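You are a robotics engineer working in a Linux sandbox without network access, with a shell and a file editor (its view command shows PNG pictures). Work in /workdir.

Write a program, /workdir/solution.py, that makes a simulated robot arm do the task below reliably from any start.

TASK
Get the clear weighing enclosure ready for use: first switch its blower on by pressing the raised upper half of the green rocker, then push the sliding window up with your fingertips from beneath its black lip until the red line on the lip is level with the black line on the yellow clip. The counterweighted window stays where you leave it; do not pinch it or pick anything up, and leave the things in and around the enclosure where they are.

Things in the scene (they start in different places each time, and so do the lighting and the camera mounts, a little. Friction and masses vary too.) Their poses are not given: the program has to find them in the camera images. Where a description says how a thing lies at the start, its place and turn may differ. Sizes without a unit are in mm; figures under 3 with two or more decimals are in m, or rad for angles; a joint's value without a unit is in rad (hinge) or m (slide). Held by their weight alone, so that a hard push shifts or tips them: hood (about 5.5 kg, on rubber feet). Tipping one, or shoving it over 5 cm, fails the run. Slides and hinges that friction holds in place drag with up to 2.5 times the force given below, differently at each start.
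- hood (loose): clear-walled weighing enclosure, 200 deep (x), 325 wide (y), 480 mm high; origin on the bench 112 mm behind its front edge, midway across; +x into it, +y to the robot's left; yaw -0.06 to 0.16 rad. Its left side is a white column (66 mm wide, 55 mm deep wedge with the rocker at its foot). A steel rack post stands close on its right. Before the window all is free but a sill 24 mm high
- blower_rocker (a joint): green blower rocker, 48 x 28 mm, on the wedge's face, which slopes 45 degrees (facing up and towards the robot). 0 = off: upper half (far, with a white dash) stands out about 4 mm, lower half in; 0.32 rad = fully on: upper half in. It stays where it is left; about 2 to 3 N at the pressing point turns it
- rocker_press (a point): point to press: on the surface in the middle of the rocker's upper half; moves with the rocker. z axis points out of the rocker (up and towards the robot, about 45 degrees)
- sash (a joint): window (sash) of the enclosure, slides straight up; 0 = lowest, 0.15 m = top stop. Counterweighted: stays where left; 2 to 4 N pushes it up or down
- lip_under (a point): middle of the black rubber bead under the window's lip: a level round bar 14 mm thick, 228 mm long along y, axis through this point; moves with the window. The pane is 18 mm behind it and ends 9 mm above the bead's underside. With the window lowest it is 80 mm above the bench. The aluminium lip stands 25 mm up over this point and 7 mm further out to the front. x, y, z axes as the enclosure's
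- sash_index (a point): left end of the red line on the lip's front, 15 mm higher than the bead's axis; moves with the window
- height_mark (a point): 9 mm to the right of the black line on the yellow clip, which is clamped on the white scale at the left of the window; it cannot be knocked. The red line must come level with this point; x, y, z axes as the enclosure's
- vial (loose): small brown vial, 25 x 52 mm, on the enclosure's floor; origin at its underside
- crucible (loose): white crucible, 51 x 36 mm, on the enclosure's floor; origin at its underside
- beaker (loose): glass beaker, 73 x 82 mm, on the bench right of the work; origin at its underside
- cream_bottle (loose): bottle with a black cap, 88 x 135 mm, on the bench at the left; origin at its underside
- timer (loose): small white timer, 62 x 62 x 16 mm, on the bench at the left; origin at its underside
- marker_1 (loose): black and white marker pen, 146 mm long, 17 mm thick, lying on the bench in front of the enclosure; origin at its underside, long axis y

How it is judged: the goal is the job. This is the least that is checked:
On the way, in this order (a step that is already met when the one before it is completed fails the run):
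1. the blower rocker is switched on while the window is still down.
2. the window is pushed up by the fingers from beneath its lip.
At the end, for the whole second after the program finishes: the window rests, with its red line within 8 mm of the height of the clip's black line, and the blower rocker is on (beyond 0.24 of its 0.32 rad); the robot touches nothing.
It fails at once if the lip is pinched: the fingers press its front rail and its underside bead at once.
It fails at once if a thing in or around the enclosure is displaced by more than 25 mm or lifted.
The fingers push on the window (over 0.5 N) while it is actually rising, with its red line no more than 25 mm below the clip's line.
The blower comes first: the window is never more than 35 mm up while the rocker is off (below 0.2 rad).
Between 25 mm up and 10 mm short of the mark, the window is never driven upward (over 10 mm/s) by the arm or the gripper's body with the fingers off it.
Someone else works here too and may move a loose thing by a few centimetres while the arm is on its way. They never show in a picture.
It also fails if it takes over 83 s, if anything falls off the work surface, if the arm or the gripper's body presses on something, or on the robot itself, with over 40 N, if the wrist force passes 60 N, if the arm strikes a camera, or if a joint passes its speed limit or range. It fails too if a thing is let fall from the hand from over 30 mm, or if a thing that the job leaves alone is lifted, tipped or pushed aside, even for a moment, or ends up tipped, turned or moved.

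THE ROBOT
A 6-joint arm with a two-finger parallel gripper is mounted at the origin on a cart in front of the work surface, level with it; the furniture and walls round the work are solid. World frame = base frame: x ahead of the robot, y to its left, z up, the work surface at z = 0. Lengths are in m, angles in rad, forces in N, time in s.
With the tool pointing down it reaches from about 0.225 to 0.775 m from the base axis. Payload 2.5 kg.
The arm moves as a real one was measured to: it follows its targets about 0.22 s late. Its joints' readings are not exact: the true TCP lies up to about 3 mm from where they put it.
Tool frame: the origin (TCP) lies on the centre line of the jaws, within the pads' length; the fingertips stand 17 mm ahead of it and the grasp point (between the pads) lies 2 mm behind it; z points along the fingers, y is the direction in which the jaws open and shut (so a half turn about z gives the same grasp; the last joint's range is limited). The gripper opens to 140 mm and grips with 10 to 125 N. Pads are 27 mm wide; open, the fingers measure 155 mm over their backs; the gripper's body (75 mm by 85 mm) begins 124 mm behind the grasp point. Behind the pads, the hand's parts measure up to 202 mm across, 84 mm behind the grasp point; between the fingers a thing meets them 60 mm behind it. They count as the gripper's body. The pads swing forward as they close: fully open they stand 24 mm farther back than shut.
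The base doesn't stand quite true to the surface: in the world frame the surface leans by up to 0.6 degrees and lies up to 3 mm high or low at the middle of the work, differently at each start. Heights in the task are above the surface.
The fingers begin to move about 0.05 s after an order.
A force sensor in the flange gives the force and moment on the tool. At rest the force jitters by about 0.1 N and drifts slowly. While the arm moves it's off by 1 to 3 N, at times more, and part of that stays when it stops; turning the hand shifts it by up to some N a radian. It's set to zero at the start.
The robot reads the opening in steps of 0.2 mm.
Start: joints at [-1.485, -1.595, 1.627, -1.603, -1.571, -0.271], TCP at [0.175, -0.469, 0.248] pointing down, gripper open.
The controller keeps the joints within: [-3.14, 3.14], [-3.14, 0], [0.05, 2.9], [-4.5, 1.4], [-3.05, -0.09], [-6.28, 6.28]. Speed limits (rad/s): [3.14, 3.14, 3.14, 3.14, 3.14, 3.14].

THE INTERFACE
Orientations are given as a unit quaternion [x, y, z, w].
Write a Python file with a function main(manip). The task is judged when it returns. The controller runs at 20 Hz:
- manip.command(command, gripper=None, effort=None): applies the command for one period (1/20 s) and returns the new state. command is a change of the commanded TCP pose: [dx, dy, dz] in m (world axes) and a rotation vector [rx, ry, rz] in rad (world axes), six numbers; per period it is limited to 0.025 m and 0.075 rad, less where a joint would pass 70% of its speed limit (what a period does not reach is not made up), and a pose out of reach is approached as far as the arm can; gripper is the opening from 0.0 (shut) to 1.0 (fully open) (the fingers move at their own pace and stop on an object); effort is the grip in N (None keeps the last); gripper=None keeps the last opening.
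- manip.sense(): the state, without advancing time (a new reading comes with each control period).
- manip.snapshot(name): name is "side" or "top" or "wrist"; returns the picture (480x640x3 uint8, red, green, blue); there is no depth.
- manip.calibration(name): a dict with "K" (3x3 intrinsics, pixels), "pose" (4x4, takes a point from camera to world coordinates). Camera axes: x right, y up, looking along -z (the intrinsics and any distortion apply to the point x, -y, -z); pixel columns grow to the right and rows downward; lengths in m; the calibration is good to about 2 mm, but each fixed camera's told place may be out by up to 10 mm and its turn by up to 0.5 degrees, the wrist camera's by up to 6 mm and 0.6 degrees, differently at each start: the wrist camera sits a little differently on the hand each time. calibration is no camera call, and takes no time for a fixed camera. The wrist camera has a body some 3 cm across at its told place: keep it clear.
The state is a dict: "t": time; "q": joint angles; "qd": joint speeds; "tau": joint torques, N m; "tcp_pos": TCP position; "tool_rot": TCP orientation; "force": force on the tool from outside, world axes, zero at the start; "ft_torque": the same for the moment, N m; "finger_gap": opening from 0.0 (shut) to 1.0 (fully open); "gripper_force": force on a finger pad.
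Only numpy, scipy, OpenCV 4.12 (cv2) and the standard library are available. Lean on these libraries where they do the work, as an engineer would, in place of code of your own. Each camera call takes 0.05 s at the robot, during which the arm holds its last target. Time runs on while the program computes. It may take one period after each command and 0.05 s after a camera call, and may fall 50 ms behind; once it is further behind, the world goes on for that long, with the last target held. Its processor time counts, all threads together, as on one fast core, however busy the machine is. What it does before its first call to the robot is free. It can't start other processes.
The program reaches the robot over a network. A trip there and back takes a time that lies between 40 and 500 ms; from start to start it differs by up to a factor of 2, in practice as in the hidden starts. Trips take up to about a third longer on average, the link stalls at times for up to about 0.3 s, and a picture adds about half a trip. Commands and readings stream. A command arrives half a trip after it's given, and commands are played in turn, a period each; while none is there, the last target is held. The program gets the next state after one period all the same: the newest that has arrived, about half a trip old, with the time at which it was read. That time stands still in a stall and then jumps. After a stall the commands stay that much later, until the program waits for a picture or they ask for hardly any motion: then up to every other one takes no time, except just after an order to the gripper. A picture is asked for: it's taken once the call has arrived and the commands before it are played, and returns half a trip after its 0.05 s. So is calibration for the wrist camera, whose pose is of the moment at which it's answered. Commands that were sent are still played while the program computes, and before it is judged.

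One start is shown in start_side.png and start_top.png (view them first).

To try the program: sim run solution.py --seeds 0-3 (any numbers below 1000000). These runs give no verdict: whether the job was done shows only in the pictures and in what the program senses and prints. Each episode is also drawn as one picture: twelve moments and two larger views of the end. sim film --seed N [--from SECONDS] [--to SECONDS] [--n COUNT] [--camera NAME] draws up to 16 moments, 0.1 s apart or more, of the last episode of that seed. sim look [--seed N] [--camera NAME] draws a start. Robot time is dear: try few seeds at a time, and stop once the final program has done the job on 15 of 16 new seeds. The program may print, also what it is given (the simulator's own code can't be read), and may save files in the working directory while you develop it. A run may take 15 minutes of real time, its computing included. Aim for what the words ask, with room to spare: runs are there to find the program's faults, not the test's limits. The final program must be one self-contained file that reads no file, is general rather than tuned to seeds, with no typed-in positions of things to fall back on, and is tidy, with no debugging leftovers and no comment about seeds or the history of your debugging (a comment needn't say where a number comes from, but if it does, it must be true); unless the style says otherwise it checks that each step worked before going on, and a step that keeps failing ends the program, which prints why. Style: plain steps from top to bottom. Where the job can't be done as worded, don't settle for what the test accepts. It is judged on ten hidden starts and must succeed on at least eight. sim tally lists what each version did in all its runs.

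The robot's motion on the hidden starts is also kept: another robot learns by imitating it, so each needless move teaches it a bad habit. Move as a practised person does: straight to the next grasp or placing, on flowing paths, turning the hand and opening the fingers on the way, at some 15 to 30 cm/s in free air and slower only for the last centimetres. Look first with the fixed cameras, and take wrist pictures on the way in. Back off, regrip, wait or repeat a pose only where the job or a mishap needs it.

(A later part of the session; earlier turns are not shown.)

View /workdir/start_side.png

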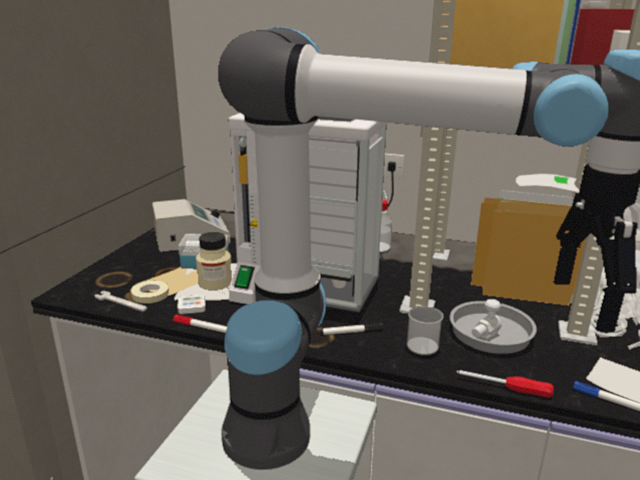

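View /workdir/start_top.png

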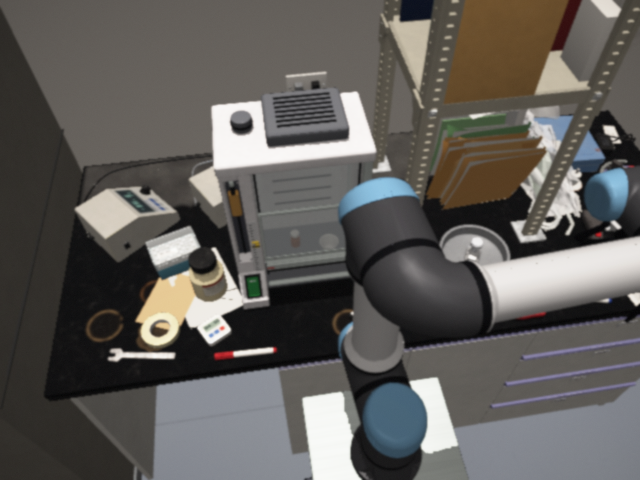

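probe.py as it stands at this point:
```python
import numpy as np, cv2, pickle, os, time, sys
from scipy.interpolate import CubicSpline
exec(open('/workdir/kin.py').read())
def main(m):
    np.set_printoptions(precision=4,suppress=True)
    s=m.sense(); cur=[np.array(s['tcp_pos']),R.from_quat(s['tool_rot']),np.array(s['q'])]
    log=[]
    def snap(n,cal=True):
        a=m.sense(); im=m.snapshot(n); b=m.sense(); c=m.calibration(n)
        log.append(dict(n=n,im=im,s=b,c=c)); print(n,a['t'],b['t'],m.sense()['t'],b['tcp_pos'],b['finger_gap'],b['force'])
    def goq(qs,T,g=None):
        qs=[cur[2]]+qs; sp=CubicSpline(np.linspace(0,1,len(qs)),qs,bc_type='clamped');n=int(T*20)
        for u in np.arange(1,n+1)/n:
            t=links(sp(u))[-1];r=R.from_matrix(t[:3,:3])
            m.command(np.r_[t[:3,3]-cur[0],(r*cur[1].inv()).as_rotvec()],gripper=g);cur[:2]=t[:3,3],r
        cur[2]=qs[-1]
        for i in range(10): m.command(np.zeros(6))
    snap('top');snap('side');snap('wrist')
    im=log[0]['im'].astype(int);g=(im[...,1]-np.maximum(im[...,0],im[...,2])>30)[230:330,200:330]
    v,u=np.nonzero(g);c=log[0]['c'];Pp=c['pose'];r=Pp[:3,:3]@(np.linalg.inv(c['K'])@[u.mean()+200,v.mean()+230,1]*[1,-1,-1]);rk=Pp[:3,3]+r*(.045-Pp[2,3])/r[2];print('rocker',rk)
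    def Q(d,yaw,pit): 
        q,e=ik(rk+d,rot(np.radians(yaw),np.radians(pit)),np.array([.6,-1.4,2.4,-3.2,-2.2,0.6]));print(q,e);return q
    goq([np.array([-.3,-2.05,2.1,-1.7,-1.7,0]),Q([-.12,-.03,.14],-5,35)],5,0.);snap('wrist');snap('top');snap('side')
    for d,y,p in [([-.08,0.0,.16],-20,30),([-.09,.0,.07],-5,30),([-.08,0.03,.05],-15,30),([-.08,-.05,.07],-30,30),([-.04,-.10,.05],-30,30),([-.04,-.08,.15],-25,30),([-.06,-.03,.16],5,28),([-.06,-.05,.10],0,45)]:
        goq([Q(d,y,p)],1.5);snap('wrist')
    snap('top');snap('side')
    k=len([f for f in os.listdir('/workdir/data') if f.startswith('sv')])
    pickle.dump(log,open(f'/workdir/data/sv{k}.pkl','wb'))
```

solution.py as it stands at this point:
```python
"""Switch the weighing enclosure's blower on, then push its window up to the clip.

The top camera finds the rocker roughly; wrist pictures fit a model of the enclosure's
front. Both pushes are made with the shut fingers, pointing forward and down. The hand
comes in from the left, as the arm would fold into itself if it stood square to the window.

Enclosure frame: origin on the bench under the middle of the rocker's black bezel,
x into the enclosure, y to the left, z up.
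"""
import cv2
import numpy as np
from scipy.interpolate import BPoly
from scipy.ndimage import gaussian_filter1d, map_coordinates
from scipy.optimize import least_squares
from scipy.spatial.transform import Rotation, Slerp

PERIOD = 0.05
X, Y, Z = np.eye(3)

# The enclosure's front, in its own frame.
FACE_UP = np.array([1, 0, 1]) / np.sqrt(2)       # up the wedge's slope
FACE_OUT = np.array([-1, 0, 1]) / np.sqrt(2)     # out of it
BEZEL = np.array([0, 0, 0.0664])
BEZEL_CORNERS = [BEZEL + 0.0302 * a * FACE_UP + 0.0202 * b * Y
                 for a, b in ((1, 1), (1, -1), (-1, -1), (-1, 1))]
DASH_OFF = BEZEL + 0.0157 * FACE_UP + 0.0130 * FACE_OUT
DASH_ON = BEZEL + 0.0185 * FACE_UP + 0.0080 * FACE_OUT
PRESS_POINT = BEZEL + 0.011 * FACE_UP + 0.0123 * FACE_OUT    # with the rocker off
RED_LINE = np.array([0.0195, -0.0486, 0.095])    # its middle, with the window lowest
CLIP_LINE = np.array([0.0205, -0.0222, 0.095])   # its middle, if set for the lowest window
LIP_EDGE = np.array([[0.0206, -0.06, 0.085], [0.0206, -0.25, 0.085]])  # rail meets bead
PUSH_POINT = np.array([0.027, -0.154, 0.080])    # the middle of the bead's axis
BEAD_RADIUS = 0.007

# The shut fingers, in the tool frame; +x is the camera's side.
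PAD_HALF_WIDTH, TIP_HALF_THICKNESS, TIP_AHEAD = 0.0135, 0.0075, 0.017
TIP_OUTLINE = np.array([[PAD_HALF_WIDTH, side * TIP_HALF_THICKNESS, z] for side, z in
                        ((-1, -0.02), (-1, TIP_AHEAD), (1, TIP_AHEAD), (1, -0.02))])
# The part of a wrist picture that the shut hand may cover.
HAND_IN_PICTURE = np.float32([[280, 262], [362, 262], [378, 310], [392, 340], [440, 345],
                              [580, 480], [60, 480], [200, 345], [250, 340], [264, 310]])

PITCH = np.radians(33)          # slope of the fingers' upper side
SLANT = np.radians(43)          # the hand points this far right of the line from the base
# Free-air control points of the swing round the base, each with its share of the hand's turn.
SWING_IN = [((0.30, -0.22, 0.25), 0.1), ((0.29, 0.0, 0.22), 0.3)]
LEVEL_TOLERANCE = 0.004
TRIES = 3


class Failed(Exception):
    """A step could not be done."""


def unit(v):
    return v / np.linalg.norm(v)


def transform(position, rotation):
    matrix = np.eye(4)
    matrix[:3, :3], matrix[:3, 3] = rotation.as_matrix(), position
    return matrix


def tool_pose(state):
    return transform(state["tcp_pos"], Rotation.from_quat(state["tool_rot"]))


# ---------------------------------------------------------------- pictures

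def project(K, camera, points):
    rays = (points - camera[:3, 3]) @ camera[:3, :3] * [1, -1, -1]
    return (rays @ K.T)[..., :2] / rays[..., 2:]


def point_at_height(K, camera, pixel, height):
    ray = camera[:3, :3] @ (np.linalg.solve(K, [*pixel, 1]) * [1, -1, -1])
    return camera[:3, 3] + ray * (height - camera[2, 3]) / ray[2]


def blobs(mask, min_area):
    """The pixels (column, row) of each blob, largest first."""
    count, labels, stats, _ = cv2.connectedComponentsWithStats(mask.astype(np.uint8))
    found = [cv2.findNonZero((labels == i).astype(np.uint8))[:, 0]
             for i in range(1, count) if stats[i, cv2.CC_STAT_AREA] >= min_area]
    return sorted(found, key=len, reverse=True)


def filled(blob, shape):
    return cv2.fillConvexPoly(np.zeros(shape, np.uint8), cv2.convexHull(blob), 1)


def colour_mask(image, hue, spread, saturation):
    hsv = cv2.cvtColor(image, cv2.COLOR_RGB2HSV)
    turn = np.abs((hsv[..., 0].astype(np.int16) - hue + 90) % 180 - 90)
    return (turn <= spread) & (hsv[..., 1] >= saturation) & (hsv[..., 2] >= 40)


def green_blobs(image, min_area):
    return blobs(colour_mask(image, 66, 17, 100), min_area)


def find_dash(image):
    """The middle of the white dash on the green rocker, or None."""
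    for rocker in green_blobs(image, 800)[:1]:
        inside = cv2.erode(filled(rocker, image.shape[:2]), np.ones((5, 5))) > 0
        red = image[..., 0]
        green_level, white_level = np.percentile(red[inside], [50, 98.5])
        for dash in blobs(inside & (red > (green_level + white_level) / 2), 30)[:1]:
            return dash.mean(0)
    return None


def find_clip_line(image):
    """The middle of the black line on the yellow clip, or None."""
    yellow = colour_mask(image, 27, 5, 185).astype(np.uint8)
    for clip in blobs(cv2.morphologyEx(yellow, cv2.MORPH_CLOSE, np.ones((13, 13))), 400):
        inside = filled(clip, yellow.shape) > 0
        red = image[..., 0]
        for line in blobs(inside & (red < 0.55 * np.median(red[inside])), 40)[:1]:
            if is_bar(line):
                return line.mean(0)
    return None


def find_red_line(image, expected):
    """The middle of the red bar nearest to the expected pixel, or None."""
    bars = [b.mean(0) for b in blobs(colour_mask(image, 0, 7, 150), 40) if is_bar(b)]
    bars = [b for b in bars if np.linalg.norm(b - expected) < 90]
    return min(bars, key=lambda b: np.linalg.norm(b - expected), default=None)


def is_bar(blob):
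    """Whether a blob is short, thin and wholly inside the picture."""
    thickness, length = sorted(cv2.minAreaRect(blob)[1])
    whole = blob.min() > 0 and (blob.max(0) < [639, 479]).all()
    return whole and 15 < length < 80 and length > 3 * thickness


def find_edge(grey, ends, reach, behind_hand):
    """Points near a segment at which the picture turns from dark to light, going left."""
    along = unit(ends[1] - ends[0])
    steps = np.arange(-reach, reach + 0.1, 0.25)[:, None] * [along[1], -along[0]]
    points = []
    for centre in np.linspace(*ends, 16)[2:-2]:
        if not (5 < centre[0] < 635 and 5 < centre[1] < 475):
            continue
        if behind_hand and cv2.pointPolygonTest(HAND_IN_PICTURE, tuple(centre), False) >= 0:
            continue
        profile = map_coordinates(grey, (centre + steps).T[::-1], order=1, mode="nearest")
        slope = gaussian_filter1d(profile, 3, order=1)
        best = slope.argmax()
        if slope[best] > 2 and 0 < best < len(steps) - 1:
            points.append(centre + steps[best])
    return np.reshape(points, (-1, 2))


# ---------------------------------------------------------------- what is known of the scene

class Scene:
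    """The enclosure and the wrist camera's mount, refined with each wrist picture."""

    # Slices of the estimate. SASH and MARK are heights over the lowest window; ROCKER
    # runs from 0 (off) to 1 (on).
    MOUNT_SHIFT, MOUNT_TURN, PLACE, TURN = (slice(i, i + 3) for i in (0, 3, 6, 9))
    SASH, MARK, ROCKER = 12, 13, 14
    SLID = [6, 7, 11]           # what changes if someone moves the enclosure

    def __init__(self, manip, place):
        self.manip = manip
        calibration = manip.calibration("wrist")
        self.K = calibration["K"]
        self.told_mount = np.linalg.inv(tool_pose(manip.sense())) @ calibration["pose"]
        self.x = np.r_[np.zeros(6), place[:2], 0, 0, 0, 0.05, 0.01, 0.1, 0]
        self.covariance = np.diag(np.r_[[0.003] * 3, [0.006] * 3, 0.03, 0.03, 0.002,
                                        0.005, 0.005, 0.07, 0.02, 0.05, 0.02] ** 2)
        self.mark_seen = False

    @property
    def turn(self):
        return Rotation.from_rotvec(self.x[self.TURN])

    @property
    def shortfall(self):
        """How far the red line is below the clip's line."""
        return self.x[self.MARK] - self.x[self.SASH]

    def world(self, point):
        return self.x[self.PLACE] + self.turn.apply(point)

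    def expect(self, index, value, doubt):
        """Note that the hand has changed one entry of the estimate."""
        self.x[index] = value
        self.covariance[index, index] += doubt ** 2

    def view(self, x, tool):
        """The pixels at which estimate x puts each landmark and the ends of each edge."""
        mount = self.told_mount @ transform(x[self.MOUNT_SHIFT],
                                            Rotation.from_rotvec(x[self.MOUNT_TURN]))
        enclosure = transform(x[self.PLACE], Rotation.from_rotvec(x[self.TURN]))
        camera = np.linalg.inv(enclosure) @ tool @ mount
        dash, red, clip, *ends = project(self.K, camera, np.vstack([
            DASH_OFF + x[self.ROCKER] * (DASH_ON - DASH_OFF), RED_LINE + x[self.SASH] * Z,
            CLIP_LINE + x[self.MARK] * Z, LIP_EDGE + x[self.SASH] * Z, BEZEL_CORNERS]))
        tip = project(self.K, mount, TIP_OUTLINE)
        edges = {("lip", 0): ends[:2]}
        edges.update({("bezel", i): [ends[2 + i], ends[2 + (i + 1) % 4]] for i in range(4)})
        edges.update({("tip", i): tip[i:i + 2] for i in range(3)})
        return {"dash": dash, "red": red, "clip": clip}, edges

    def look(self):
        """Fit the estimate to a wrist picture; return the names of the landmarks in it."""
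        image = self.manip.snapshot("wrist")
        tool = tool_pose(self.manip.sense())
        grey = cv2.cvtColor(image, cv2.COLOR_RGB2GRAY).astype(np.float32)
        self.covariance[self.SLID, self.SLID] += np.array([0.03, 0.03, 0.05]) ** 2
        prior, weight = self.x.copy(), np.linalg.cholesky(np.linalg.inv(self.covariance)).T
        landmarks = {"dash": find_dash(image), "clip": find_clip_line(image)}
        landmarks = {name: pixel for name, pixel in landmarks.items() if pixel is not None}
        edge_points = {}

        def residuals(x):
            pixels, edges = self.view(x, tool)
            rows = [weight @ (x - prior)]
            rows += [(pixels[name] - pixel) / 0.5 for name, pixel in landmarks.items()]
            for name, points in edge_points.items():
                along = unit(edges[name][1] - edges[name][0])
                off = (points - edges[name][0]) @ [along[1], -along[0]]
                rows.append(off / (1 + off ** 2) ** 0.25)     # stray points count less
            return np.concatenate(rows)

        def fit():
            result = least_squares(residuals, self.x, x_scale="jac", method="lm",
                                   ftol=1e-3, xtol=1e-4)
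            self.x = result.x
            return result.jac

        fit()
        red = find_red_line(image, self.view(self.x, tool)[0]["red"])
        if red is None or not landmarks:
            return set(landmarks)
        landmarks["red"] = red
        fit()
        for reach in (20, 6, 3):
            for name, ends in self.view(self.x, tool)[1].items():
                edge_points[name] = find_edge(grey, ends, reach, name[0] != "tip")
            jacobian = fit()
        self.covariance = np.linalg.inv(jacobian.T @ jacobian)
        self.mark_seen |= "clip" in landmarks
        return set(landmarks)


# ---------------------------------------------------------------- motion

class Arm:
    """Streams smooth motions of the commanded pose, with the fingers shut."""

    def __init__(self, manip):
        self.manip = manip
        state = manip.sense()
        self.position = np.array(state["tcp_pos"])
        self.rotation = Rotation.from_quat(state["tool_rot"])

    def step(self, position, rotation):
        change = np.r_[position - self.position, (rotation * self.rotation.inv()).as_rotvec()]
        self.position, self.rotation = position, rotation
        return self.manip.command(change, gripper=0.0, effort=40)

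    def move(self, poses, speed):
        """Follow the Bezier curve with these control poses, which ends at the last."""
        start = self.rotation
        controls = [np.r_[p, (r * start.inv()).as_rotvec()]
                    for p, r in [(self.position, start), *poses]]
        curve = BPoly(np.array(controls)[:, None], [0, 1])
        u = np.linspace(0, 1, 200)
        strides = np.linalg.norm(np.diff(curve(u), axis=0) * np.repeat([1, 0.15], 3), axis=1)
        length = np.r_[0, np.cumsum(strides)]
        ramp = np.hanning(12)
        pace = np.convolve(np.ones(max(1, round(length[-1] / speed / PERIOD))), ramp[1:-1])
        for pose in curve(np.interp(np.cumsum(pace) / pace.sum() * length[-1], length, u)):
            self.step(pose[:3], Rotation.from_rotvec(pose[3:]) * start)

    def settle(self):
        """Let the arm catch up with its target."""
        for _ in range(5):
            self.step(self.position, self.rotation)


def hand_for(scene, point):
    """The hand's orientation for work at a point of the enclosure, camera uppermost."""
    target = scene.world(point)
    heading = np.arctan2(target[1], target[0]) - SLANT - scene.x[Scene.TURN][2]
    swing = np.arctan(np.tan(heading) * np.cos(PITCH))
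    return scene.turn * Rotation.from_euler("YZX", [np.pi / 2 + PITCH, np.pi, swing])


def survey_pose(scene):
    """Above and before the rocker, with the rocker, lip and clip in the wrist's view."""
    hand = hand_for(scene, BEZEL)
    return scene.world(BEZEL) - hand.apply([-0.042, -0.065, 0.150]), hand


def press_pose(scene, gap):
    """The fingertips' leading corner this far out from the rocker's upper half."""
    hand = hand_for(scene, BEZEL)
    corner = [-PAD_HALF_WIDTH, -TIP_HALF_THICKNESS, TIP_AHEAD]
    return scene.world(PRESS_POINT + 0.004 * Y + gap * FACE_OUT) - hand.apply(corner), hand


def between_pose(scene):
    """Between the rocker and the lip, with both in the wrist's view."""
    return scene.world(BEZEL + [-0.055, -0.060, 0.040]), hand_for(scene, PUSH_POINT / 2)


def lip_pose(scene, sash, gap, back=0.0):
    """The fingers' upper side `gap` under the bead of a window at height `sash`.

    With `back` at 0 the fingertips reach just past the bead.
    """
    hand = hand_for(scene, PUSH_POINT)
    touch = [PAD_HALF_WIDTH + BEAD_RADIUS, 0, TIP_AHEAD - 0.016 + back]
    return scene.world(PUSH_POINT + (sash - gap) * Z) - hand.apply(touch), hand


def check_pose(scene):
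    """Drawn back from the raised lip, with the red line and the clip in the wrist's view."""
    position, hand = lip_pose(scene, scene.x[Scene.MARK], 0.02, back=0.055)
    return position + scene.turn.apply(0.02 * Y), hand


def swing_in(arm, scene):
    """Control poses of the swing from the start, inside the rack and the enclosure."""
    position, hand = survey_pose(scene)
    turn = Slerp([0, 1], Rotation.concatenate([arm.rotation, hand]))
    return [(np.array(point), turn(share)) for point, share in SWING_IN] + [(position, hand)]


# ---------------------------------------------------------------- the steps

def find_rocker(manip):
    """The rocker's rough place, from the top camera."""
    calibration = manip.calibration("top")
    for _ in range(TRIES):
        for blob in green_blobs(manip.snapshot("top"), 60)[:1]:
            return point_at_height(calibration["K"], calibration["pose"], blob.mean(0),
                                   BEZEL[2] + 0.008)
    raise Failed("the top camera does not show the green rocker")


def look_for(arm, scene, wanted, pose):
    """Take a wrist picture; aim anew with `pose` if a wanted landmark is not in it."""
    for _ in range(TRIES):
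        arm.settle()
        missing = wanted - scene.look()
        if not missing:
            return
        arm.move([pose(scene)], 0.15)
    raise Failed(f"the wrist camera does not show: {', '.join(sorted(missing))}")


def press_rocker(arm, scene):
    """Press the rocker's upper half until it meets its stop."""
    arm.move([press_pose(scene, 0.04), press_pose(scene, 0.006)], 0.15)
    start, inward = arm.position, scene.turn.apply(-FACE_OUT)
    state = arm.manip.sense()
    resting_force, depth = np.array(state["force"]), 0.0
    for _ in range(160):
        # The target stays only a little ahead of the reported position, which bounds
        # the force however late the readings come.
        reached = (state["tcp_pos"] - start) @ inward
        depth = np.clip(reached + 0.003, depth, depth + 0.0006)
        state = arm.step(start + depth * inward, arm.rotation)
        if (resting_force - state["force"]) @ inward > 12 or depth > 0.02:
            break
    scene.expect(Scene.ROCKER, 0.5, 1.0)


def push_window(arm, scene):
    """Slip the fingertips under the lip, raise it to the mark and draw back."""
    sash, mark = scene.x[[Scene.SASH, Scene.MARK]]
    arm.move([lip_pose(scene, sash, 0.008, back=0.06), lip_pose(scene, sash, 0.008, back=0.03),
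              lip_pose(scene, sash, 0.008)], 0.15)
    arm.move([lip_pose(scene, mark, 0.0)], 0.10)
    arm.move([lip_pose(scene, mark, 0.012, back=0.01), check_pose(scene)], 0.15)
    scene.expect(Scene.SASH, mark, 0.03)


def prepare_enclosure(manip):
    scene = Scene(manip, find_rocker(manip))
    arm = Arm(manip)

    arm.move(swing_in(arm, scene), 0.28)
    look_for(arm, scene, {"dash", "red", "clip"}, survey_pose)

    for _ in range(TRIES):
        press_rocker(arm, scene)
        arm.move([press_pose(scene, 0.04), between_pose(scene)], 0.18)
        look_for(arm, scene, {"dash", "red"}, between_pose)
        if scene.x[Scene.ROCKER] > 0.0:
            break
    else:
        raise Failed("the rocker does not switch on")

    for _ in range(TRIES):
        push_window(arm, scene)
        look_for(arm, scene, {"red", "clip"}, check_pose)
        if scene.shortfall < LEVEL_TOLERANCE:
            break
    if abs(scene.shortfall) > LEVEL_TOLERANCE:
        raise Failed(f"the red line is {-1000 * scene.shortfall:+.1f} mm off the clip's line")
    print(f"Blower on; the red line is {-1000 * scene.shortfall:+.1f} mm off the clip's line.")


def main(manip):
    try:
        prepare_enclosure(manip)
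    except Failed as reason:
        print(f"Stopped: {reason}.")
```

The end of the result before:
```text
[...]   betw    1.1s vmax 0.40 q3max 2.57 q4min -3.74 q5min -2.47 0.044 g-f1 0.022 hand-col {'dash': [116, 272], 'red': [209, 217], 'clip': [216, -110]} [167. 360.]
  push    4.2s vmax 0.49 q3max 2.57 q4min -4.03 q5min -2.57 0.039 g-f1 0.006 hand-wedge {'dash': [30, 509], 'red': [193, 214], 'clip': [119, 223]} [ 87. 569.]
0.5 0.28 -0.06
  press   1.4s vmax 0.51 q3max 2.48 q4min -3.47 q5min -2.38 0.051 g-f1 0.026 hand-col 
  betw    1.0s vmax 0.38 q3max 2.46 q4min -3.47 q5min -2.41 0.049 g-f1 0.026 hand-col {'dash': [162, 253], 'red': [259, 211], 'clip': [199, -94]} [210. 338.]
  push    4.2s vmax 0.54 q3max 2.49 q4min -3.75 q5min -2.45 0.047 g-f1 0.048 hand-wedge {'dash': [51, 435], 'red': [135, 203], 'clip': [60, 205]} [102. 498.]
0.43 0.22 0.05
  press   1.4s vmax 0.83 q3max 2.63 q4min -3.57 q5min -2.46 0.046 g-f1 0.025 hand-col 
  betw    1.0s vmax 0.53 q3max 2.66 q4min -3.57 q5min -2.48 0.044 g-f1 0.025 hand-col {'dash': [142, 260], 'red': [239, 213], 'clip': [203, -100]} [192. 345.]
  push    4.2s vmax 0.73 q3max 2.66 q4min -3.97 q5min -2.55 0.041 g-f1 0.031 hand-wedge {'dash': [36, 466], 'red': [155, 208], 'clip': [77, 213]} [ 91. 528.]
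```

```bash
cd /workdir; python - <<'E'
s=open('solution.py').read()
s=s.replace("[((0.30, -0.22, 0.25), 0.1), ((0.29, 0.0, 0.22), 0.3)]","[((0.31, -0.20, 0.25), 0.05), ((0.32, 0.07, 0.22), 0.35)]")
s=s.replace("""    touch = [PAD_HALF_WIDTH + BEAD_RADIUS, 0, TIP_AHEAD - 0.016 + back]
    return scene.world(PUSH_POINT + (sash - gap) * Z) - hand.apply(touch), hand
""","""    bead = PUSH_POINT + (sash - gap) * Z + back * np.array([-np.cos(PITCH), 0, np.sin(PITCH)])
    bead_in_hand = [PAD_HALF_WIDTH + BEAD_RADIUS, 0, TIP_AHEAD - 0.017]
    return scene.world(bead) - hand.apply(bead_in_hand), hand
""").replace("0.02, back=0.055)","0.02, back=0.045)").replace("scene.turn.apply(0.02 * Y)","scene.turn.apply(0.04 * Y)")
open('solution.py','w').write(s)
E
python plancheck.py | grep -E 'swing|push'
cat > dev.py <<'E'
import sys,pickle,os,time,numpy as np
exec(open('/workdir/solution.py').read())
_main=main
class W:
    def __init__(s,m): s.m=m;s.pics=[];s.st=[];s.cal={};s.cmd=np.zeros(3)
    def sense(s): return s.m.sense()
    def calibration(s,n): s.cal[n]=s.m.calibration(n);return s.cal[n]
    def snapshot(s,n):
        t=s.m.sense()['t'];im=s.m.snapshot(n);s.pics.append(dict(n=n,im=im,s=s.m.sense(),t0=t,k=len(s.st)));return im
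    def command(s,c,**k):
        s.cmd=s.cmd+c[:3];r=s.m.command(c,**k);s.st.append((s.cmd,r));return r
_look=Scene.look
def look(self):
    t=time.process_time();r=_look(self);t=time.process_time()-t
    self.manip.pics[-1].update(x=self.x.copy(),mount=self.told_mount)
    print('t=%.1f cpu %.2f'%(self.manip.sense()['t'],t),sorted(r),'mount',(self.x[:6]*1000).round(1),'hood',(self.x[6:12]*1000).round(1),'sash/mark',(self.x[12:14]*1000).round(1),'rk %.2f+-%.2f'%(self.x[14],self.covariance[14,14]**.5))
    return r
Scene.look=look
def main(m):
    np.set_printoptions(suppress=True,linewidth=200)
    w=W(m);s0=m.sense()
    try:_main(w)
    finally:
        k=len([f for f in os.listdir('/workdir/data') if f.startswith('r')])
        n='/workdir/data/r%d_%d.pkl'%(k,abs(w.cal['top']['pose'][0,3])*1e5);print(n)
        pickle.dump(dict(pics=w.pics,st=w.st,cal=w.cal,s0=s0),open(n,'wb'))
E
```

```text
  swing   3.0s vmax 1.93 q3max 2.68 q4min -2.52 q5min -2.58 0.039 g-f1 0.102 kn-hood {'dash': [228, 270], 'red': [289, 236], 'clip': [289, 62]} [257. 328.]
  push    4.2s vmax 1.04 q3max 2.82 q4min -4.24 q5min -2.64 0.025 g-f1 0.006 hand-wedge {'dash': [-28, 526], 'red': [129, 219], 'clip': [44, 229]} [ 38. 586.]
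  swing   3.0s vmax 1.93 q3max 2.68 q4min -2.50 q5min -2.53 0.043 g-f1 0.057 kn-hood {'dash': [225, 270], 'red': [292, 239], 'clip': [265, 61]} [257. 331.]
  push    4.2s vmax 1.21 q3max 2.84 q4min -4.10 q5min -2.61 0.018 w2-u0 0.028 hand-wedge {'dash': [8, 480], 'red': [127, 212], 'clip': [44, 218]} [ 66. 543.]
  swing   3.3s vmax 1.81 q3max 2.64 q4min -2.82 q5min -2.46 0.046 g-f1 0.123 kn-hood {'dash': [225, 270], 'red': [293, 239], 'clip': [263, 60]} [257. 331.]
  push    4.2s vmax 0.77 q3max 2.72 q4min -3.97 q5min -2.54 0.042 g-f1 0.034 hand-wedge {'dash': [19, 468], 'red': [128, 210], 'clip': [46, 215]} [ 76. 531.]
  swing   3.2s vmax 1.86 q3max 2.65 q4min -2.81 q5min -2.44 0.048 g-f1 0.062 kn-hood {'dash': [222, 270], 'red': [294, 242], 'clip': [237, 59]} [255. 333.]
  push    4.2s vmax 0.99 q3max 2.76 q4min -3.87 q5min -2.51 0.043 g-f1 0.053 hand-wedge {'dash': [60, 433], 'red': [136, 204], 'clip': [61, 206]} [110. 498.]
  swing   3.1s vmax 2.05 q3max 2.57 q4min -3.10 q5min -2.50 0.043 g-f1 0.120 cam-rack {'dash': [229, 270], 'red': [286, 235], 'clip': [297, 63]} [257. 327.]
  push    4.2s vmax 0.46 q3max 2.57 q4min -4.04 q5min -2.53 0.041 g-f1 0.005 hand-wedge {'dash': [-29, 528], 'red': [130, 219], 'clip': [44, 230]} [ 37. 587.]
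  swing   3.4s vmax 1.51 q3max 2.48 q4min -3.07 q5min -2.38 0.051 g-f1 0.123 kn-rack {'dash': [224, 270], 'red': [293, 241], 'clip': [252, 60]} [256. 332.]
  push    4.2s vmax 0.48 q3max 2.52 q4min -3.76 q5min -2.44 0.047 g-f1 0.048 hand-wedge {'dash': [48, 443], 'red': [133, 206], 'clip': [56, 208]} [100. 507.]
  swing   3.1s vmax 1.68 q3max 2.62 q4min -2.88 q5min -2.46 0.046 g-f1 0.127 kn-rack {'dash': [226, 270], 'red': [292, 239], 'clip': [269, 61]} [257. 330.]
  push    4.2s vmax 0.68 q3max 2.69 q4min -3.97 q5min -2.53 0.042 g-f1 0.030 hand-wedge {'dash': [12, 476], 'red': [127, 212], 'clip': [44, 217]} [ 70. 539.]
```

```bash
cd /workdir; python - <<'E'
s=open('solution.py').read()
s=s.replace("SLANT = np.radians(43)          # the hand points this far right of the line from the base\n","")
s=s.replace("    heading = np.arctan2(target[1], target[0]) - SLANT - scene.x[Scene.TURN][2]\n","""    # The nearer the point, the farther right of the line from the base the hand must point.
    slant = np.radians(np.interp(np.hypot(*target[:2]), [0.38, 0.52], [46, 31]))
    heading = np.arctan2(target[1], target[0]) - slant - scene.x[Scene.TURN][2]
""")
s=s.replace("[0.027, -0.154, 0.080])    # the middle of the bead's axis","[0.027, -0.170, 0.080])    # on the bead's axis, clear of the wedge")
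s=s.replace("scene.turn.apply(0.04 * Y)","scene.turn.apply(0.065 * Y)").replace("0.02, back=0.045)","0.02, back=0.05)")
s=s.replace("back=0.06), lip_pose(scene, sash, 0.008, back=0.03)","back=0.055), lip_pose(scene, sash, 0.008, back=0.03)")
open('solution.py','w').write(s)
E
python plancheck.py | cut -c1-175; sim run dev.py --seeds 0
```

```text
0.38 0.16 0.16
  swing   3.0s vmax 1.93 q3max 2.69 q4min -2.54 q5min -2.58 0.040 g-f1 0.102 kn-hood {'dash': [228, 270], 'red': [289, 236], 'clip': [288, 62]} [257. 328.]
  press   1.4s vmax 1.39 q3max 2.75 q4min -3.67 q5min -2.58 0.040 g-f1 0.024 hand-col 
  betw    1.1s vmax 0.71 q3max 2.80 q4min -3.67 q5min -2.58 0.033 w2-u0 0.024 hand-col {'dash': [120, 270], 'red': [213, 216], 'clip': [214, -108]} [171. 357.]
  push    4.5s vmax 1.15 q3max 2.82 q4min -4.36 q5min -2.65 0.024 g-f1 0.018 hand-wedge {'dash': [-4, 506], 'red': [147, 213], 'clip': [68, 222]} [ 56. 565.]
0.38 0.16 -0.06
  swing   3.0s vmax 1.93 q3max 2.69 q4min -2.51 q5min -2.52 0.043 g-f1 0.057 kn-hood {'dash': [225, 270], 'red': [293, 239], 'clip': [264, 60]} [257. 331.]
  press   1.4s vmax 1.24 q3max 2.74 q4min -3.58 q5min -2.52 0.043 g-f1 0.025 hand-col 
  betw    1.1s vmax 1.05 q3max 2.75 q4min -3.58 q5min -2.58 0.039 g-f1 0.025 hand-col {'dash': [139, 261], 'red': [235, 213], 'clip': [204, -102]} [189. 347.]
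  push    4.5s vmax 1.31 q3max 2.83 q4min -4.09 q5min -2.67 0.024 w2-u0 0.026 hand-wedge {'dash': [18, 478], 'red': [147, 209], 'clip': [69, 216]} [ 75. 540.]
0.38 0.28 0.16
  swing   3.2s vmax 1.78 q3max 2.74 q4min -3.01 q5min -2.28 0.049 w1-sh 0.126 kn-hood {'dash': [224, 270], 'red': [294, 241], 'clip': [249, 60]} [256. 332.]
  press   1.4s vmax 0.86 q3max 2.74 q4min -3.72 q5min -2.28 0.049 w1-sh 0.026 hand-col 
  betw    1.0s vmax 0.64 q3max 2.72 q4min -3.72 q5min -2.41 0.048 g-f1 0.026 hand-col {'dash': [155, 255], 'red': [252, 211], 'clip': [200, -96]} [203. 340.]
  push    4.5s vmax 0.73 q3max 2.77 q4min -4.11 q5min -2.51 0.043 g-f1 0.041 hand-wedge {'dash': [47, 450], 'red': [151, 205], 'clip': [76, 209]} [100. 512.]
0.38 0.28 -0.06
  swing   3.2s vmax 1.86 q3max 2.76 q4min -3.01 q5min -2.27 0.041 w1-sh 0.064 kn-hood {'dash': [221, 270], 'red': [294, 244], 'clip': [222, 59]} [254. 334.]
  press   1.4s vmax 0.87 q3max 2.76 q4min -3.71 q5min -2.27 0.041 w1-sh 0.025 hand-col 
  betw    1.0s vmax 0.92 q3max 2.68 q4min -3.71 q5min -2.45 0.047 g-f1 0.025 hand-col {'dash': [177, 249], 'red': [274, 210], 'clip': [198, -89]} [223. 333.]
  push    4.5s vmax 0.93 q3max 2.78 q4min -3.91 q5min -2.55 0.041 g-f1 0.056 kn-hood {'dash': [74, 429], 'red': [158, 201], 'clip': [86, 203]} [123. 492.]
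0.5 0.16 0.16
  swing   3.0s vmax 2.39 q3max 2.73 q4min -3.31 q5min -2.11 0.056 w1-sh 0.123 kn-rack {'dash': [226, 270], 'red': [291, 238], 'clip': [276, 61]} [257. 330.]
  press   1.4s vmax 0.79 q3max 2.73 q4min -3.84 q5min -2.10 0.056 w1-sh 0.024 hand-col 
  betw    1.1s vmax 0.43 q3max 2.69 q4min -3.92 q5min -2.17 0.063 g-f1 0.024 hand-col {'dash': [136, 263], 'red': [231, 214], 'clip': [206, -103]} [186. 349.]
  push    4.5s vmax 0.43 q3max 2.69 q4min -4.19 q5min -2.28 0.057 g-f1 0.028 hand-wedge {'dash': [23, 472], 'red': [148, 209], 'clip': [70, 214]} [ 79. 534.]
0.5 0.28 -0.06
  swing   3.2s vmax 2.00 q3max 2.66 q4min -3.34 q5min -2.03 0.074 g-f1 0.125 kn-rack {'dash': [221, 270], 'red': [294, 243], 'clip': [227, 59]} [254. 334.]
  press   1.4s vmax 0.66 q3max 2.66 q4min -3.70 q5min -2.06 0.072 g-f1 0.026 hand-col 
  betw    1.0s vmax 0.41 q3max 2.58 q4min -3.70 q5min -2.18 0.063 g-f1 0.026 hand-col {'dash': [184, 247], 'red': [281, 210], 'clip': [198, -87]} [230. 332.]
  push    4.5s vmax 0.49 q3max 2.65 q4min -4.00 q5min -2.25 0.059 g-f1 0.056 hand-wedge {'dash': [99, 413], 'red': [166, 198], 'clip': [97, 199]} [144. 477.]
0.43 0.22 0.05
  swing   3.1s vmax 1.92 q3max 2.75 q4min -3.07 q5min -2.23 0.049 w1-sh 0.129 kn-rack {'dash': [224, 270], 'red': [293, 240], 'clip': [253, 60]} [256. 332.]
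  press   1.4s vmax 0.84 q3max 2.75 q4min -3.74 q5min -2.23 0.049 w1-sh 0.026 hand-col 
  betw    1.0s vmax 0.54 q3max 2.72 q4min -3.74 q5min -2.37 0.051 g-f1 0.026 hand-col {'dash': [153, 256], 'red': [249, 212], 'clip': [200, -97]} [201. 341.]
  push    4.5s vmax 0.64 q3max 2.76 q4min -4.15 q5min -2.46 0.046 g-f1 0.040 hand-wedge {'dash': [46, 451], 'red': [151, 205], 'clip': [75, 209]} [ 99. 513.]
seed 0: ran (15.43 s, 0.17 s of it while the program computed)
  peaks (forces smoothed over 0.04 s; joint_speed as a share of its limit): {'wrist_N': 35.48, 'joint_speed': 0.52}
  printed:
    t=4.0 cpu 0.09 ['clip', 'dash', 'red'] mount [-1.   4.7  0.9  3.3  1.1 -3.3] hood [415.9 224.8   0.4  -2.6   0.1 -41.3] sash/mark [ 19.6 117.7] rk -0.00+-0.02
    t=9.5 cpu 0.06 ['dash', 'red'] mount [-1.3  5.   1.1  2.5 -0.2 -3.9] hood [415.6 222.9   0.3  -2.8  -0.4 -52.3] sash/mark [ 19.7 117.9] rk 1.23+-0.09
    t=14.1 cpu 0.06 ['clip', 'dash', 'red'] mount [-1.6  4.9  1.3  2.9 -1.8 -2.5] hood [414.6 223.9   0.4  -3.2  -4.7 -51.3] sash/mark [118.5 118.1] rk 1.22+-0.05
    Blower on; the red line is +0.4 mm off the clip's line.
    /workdir/data/r0_31997.pkl
seed 0 drawn, picture: /workdir/pics/film_4_0.png
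1 run
```

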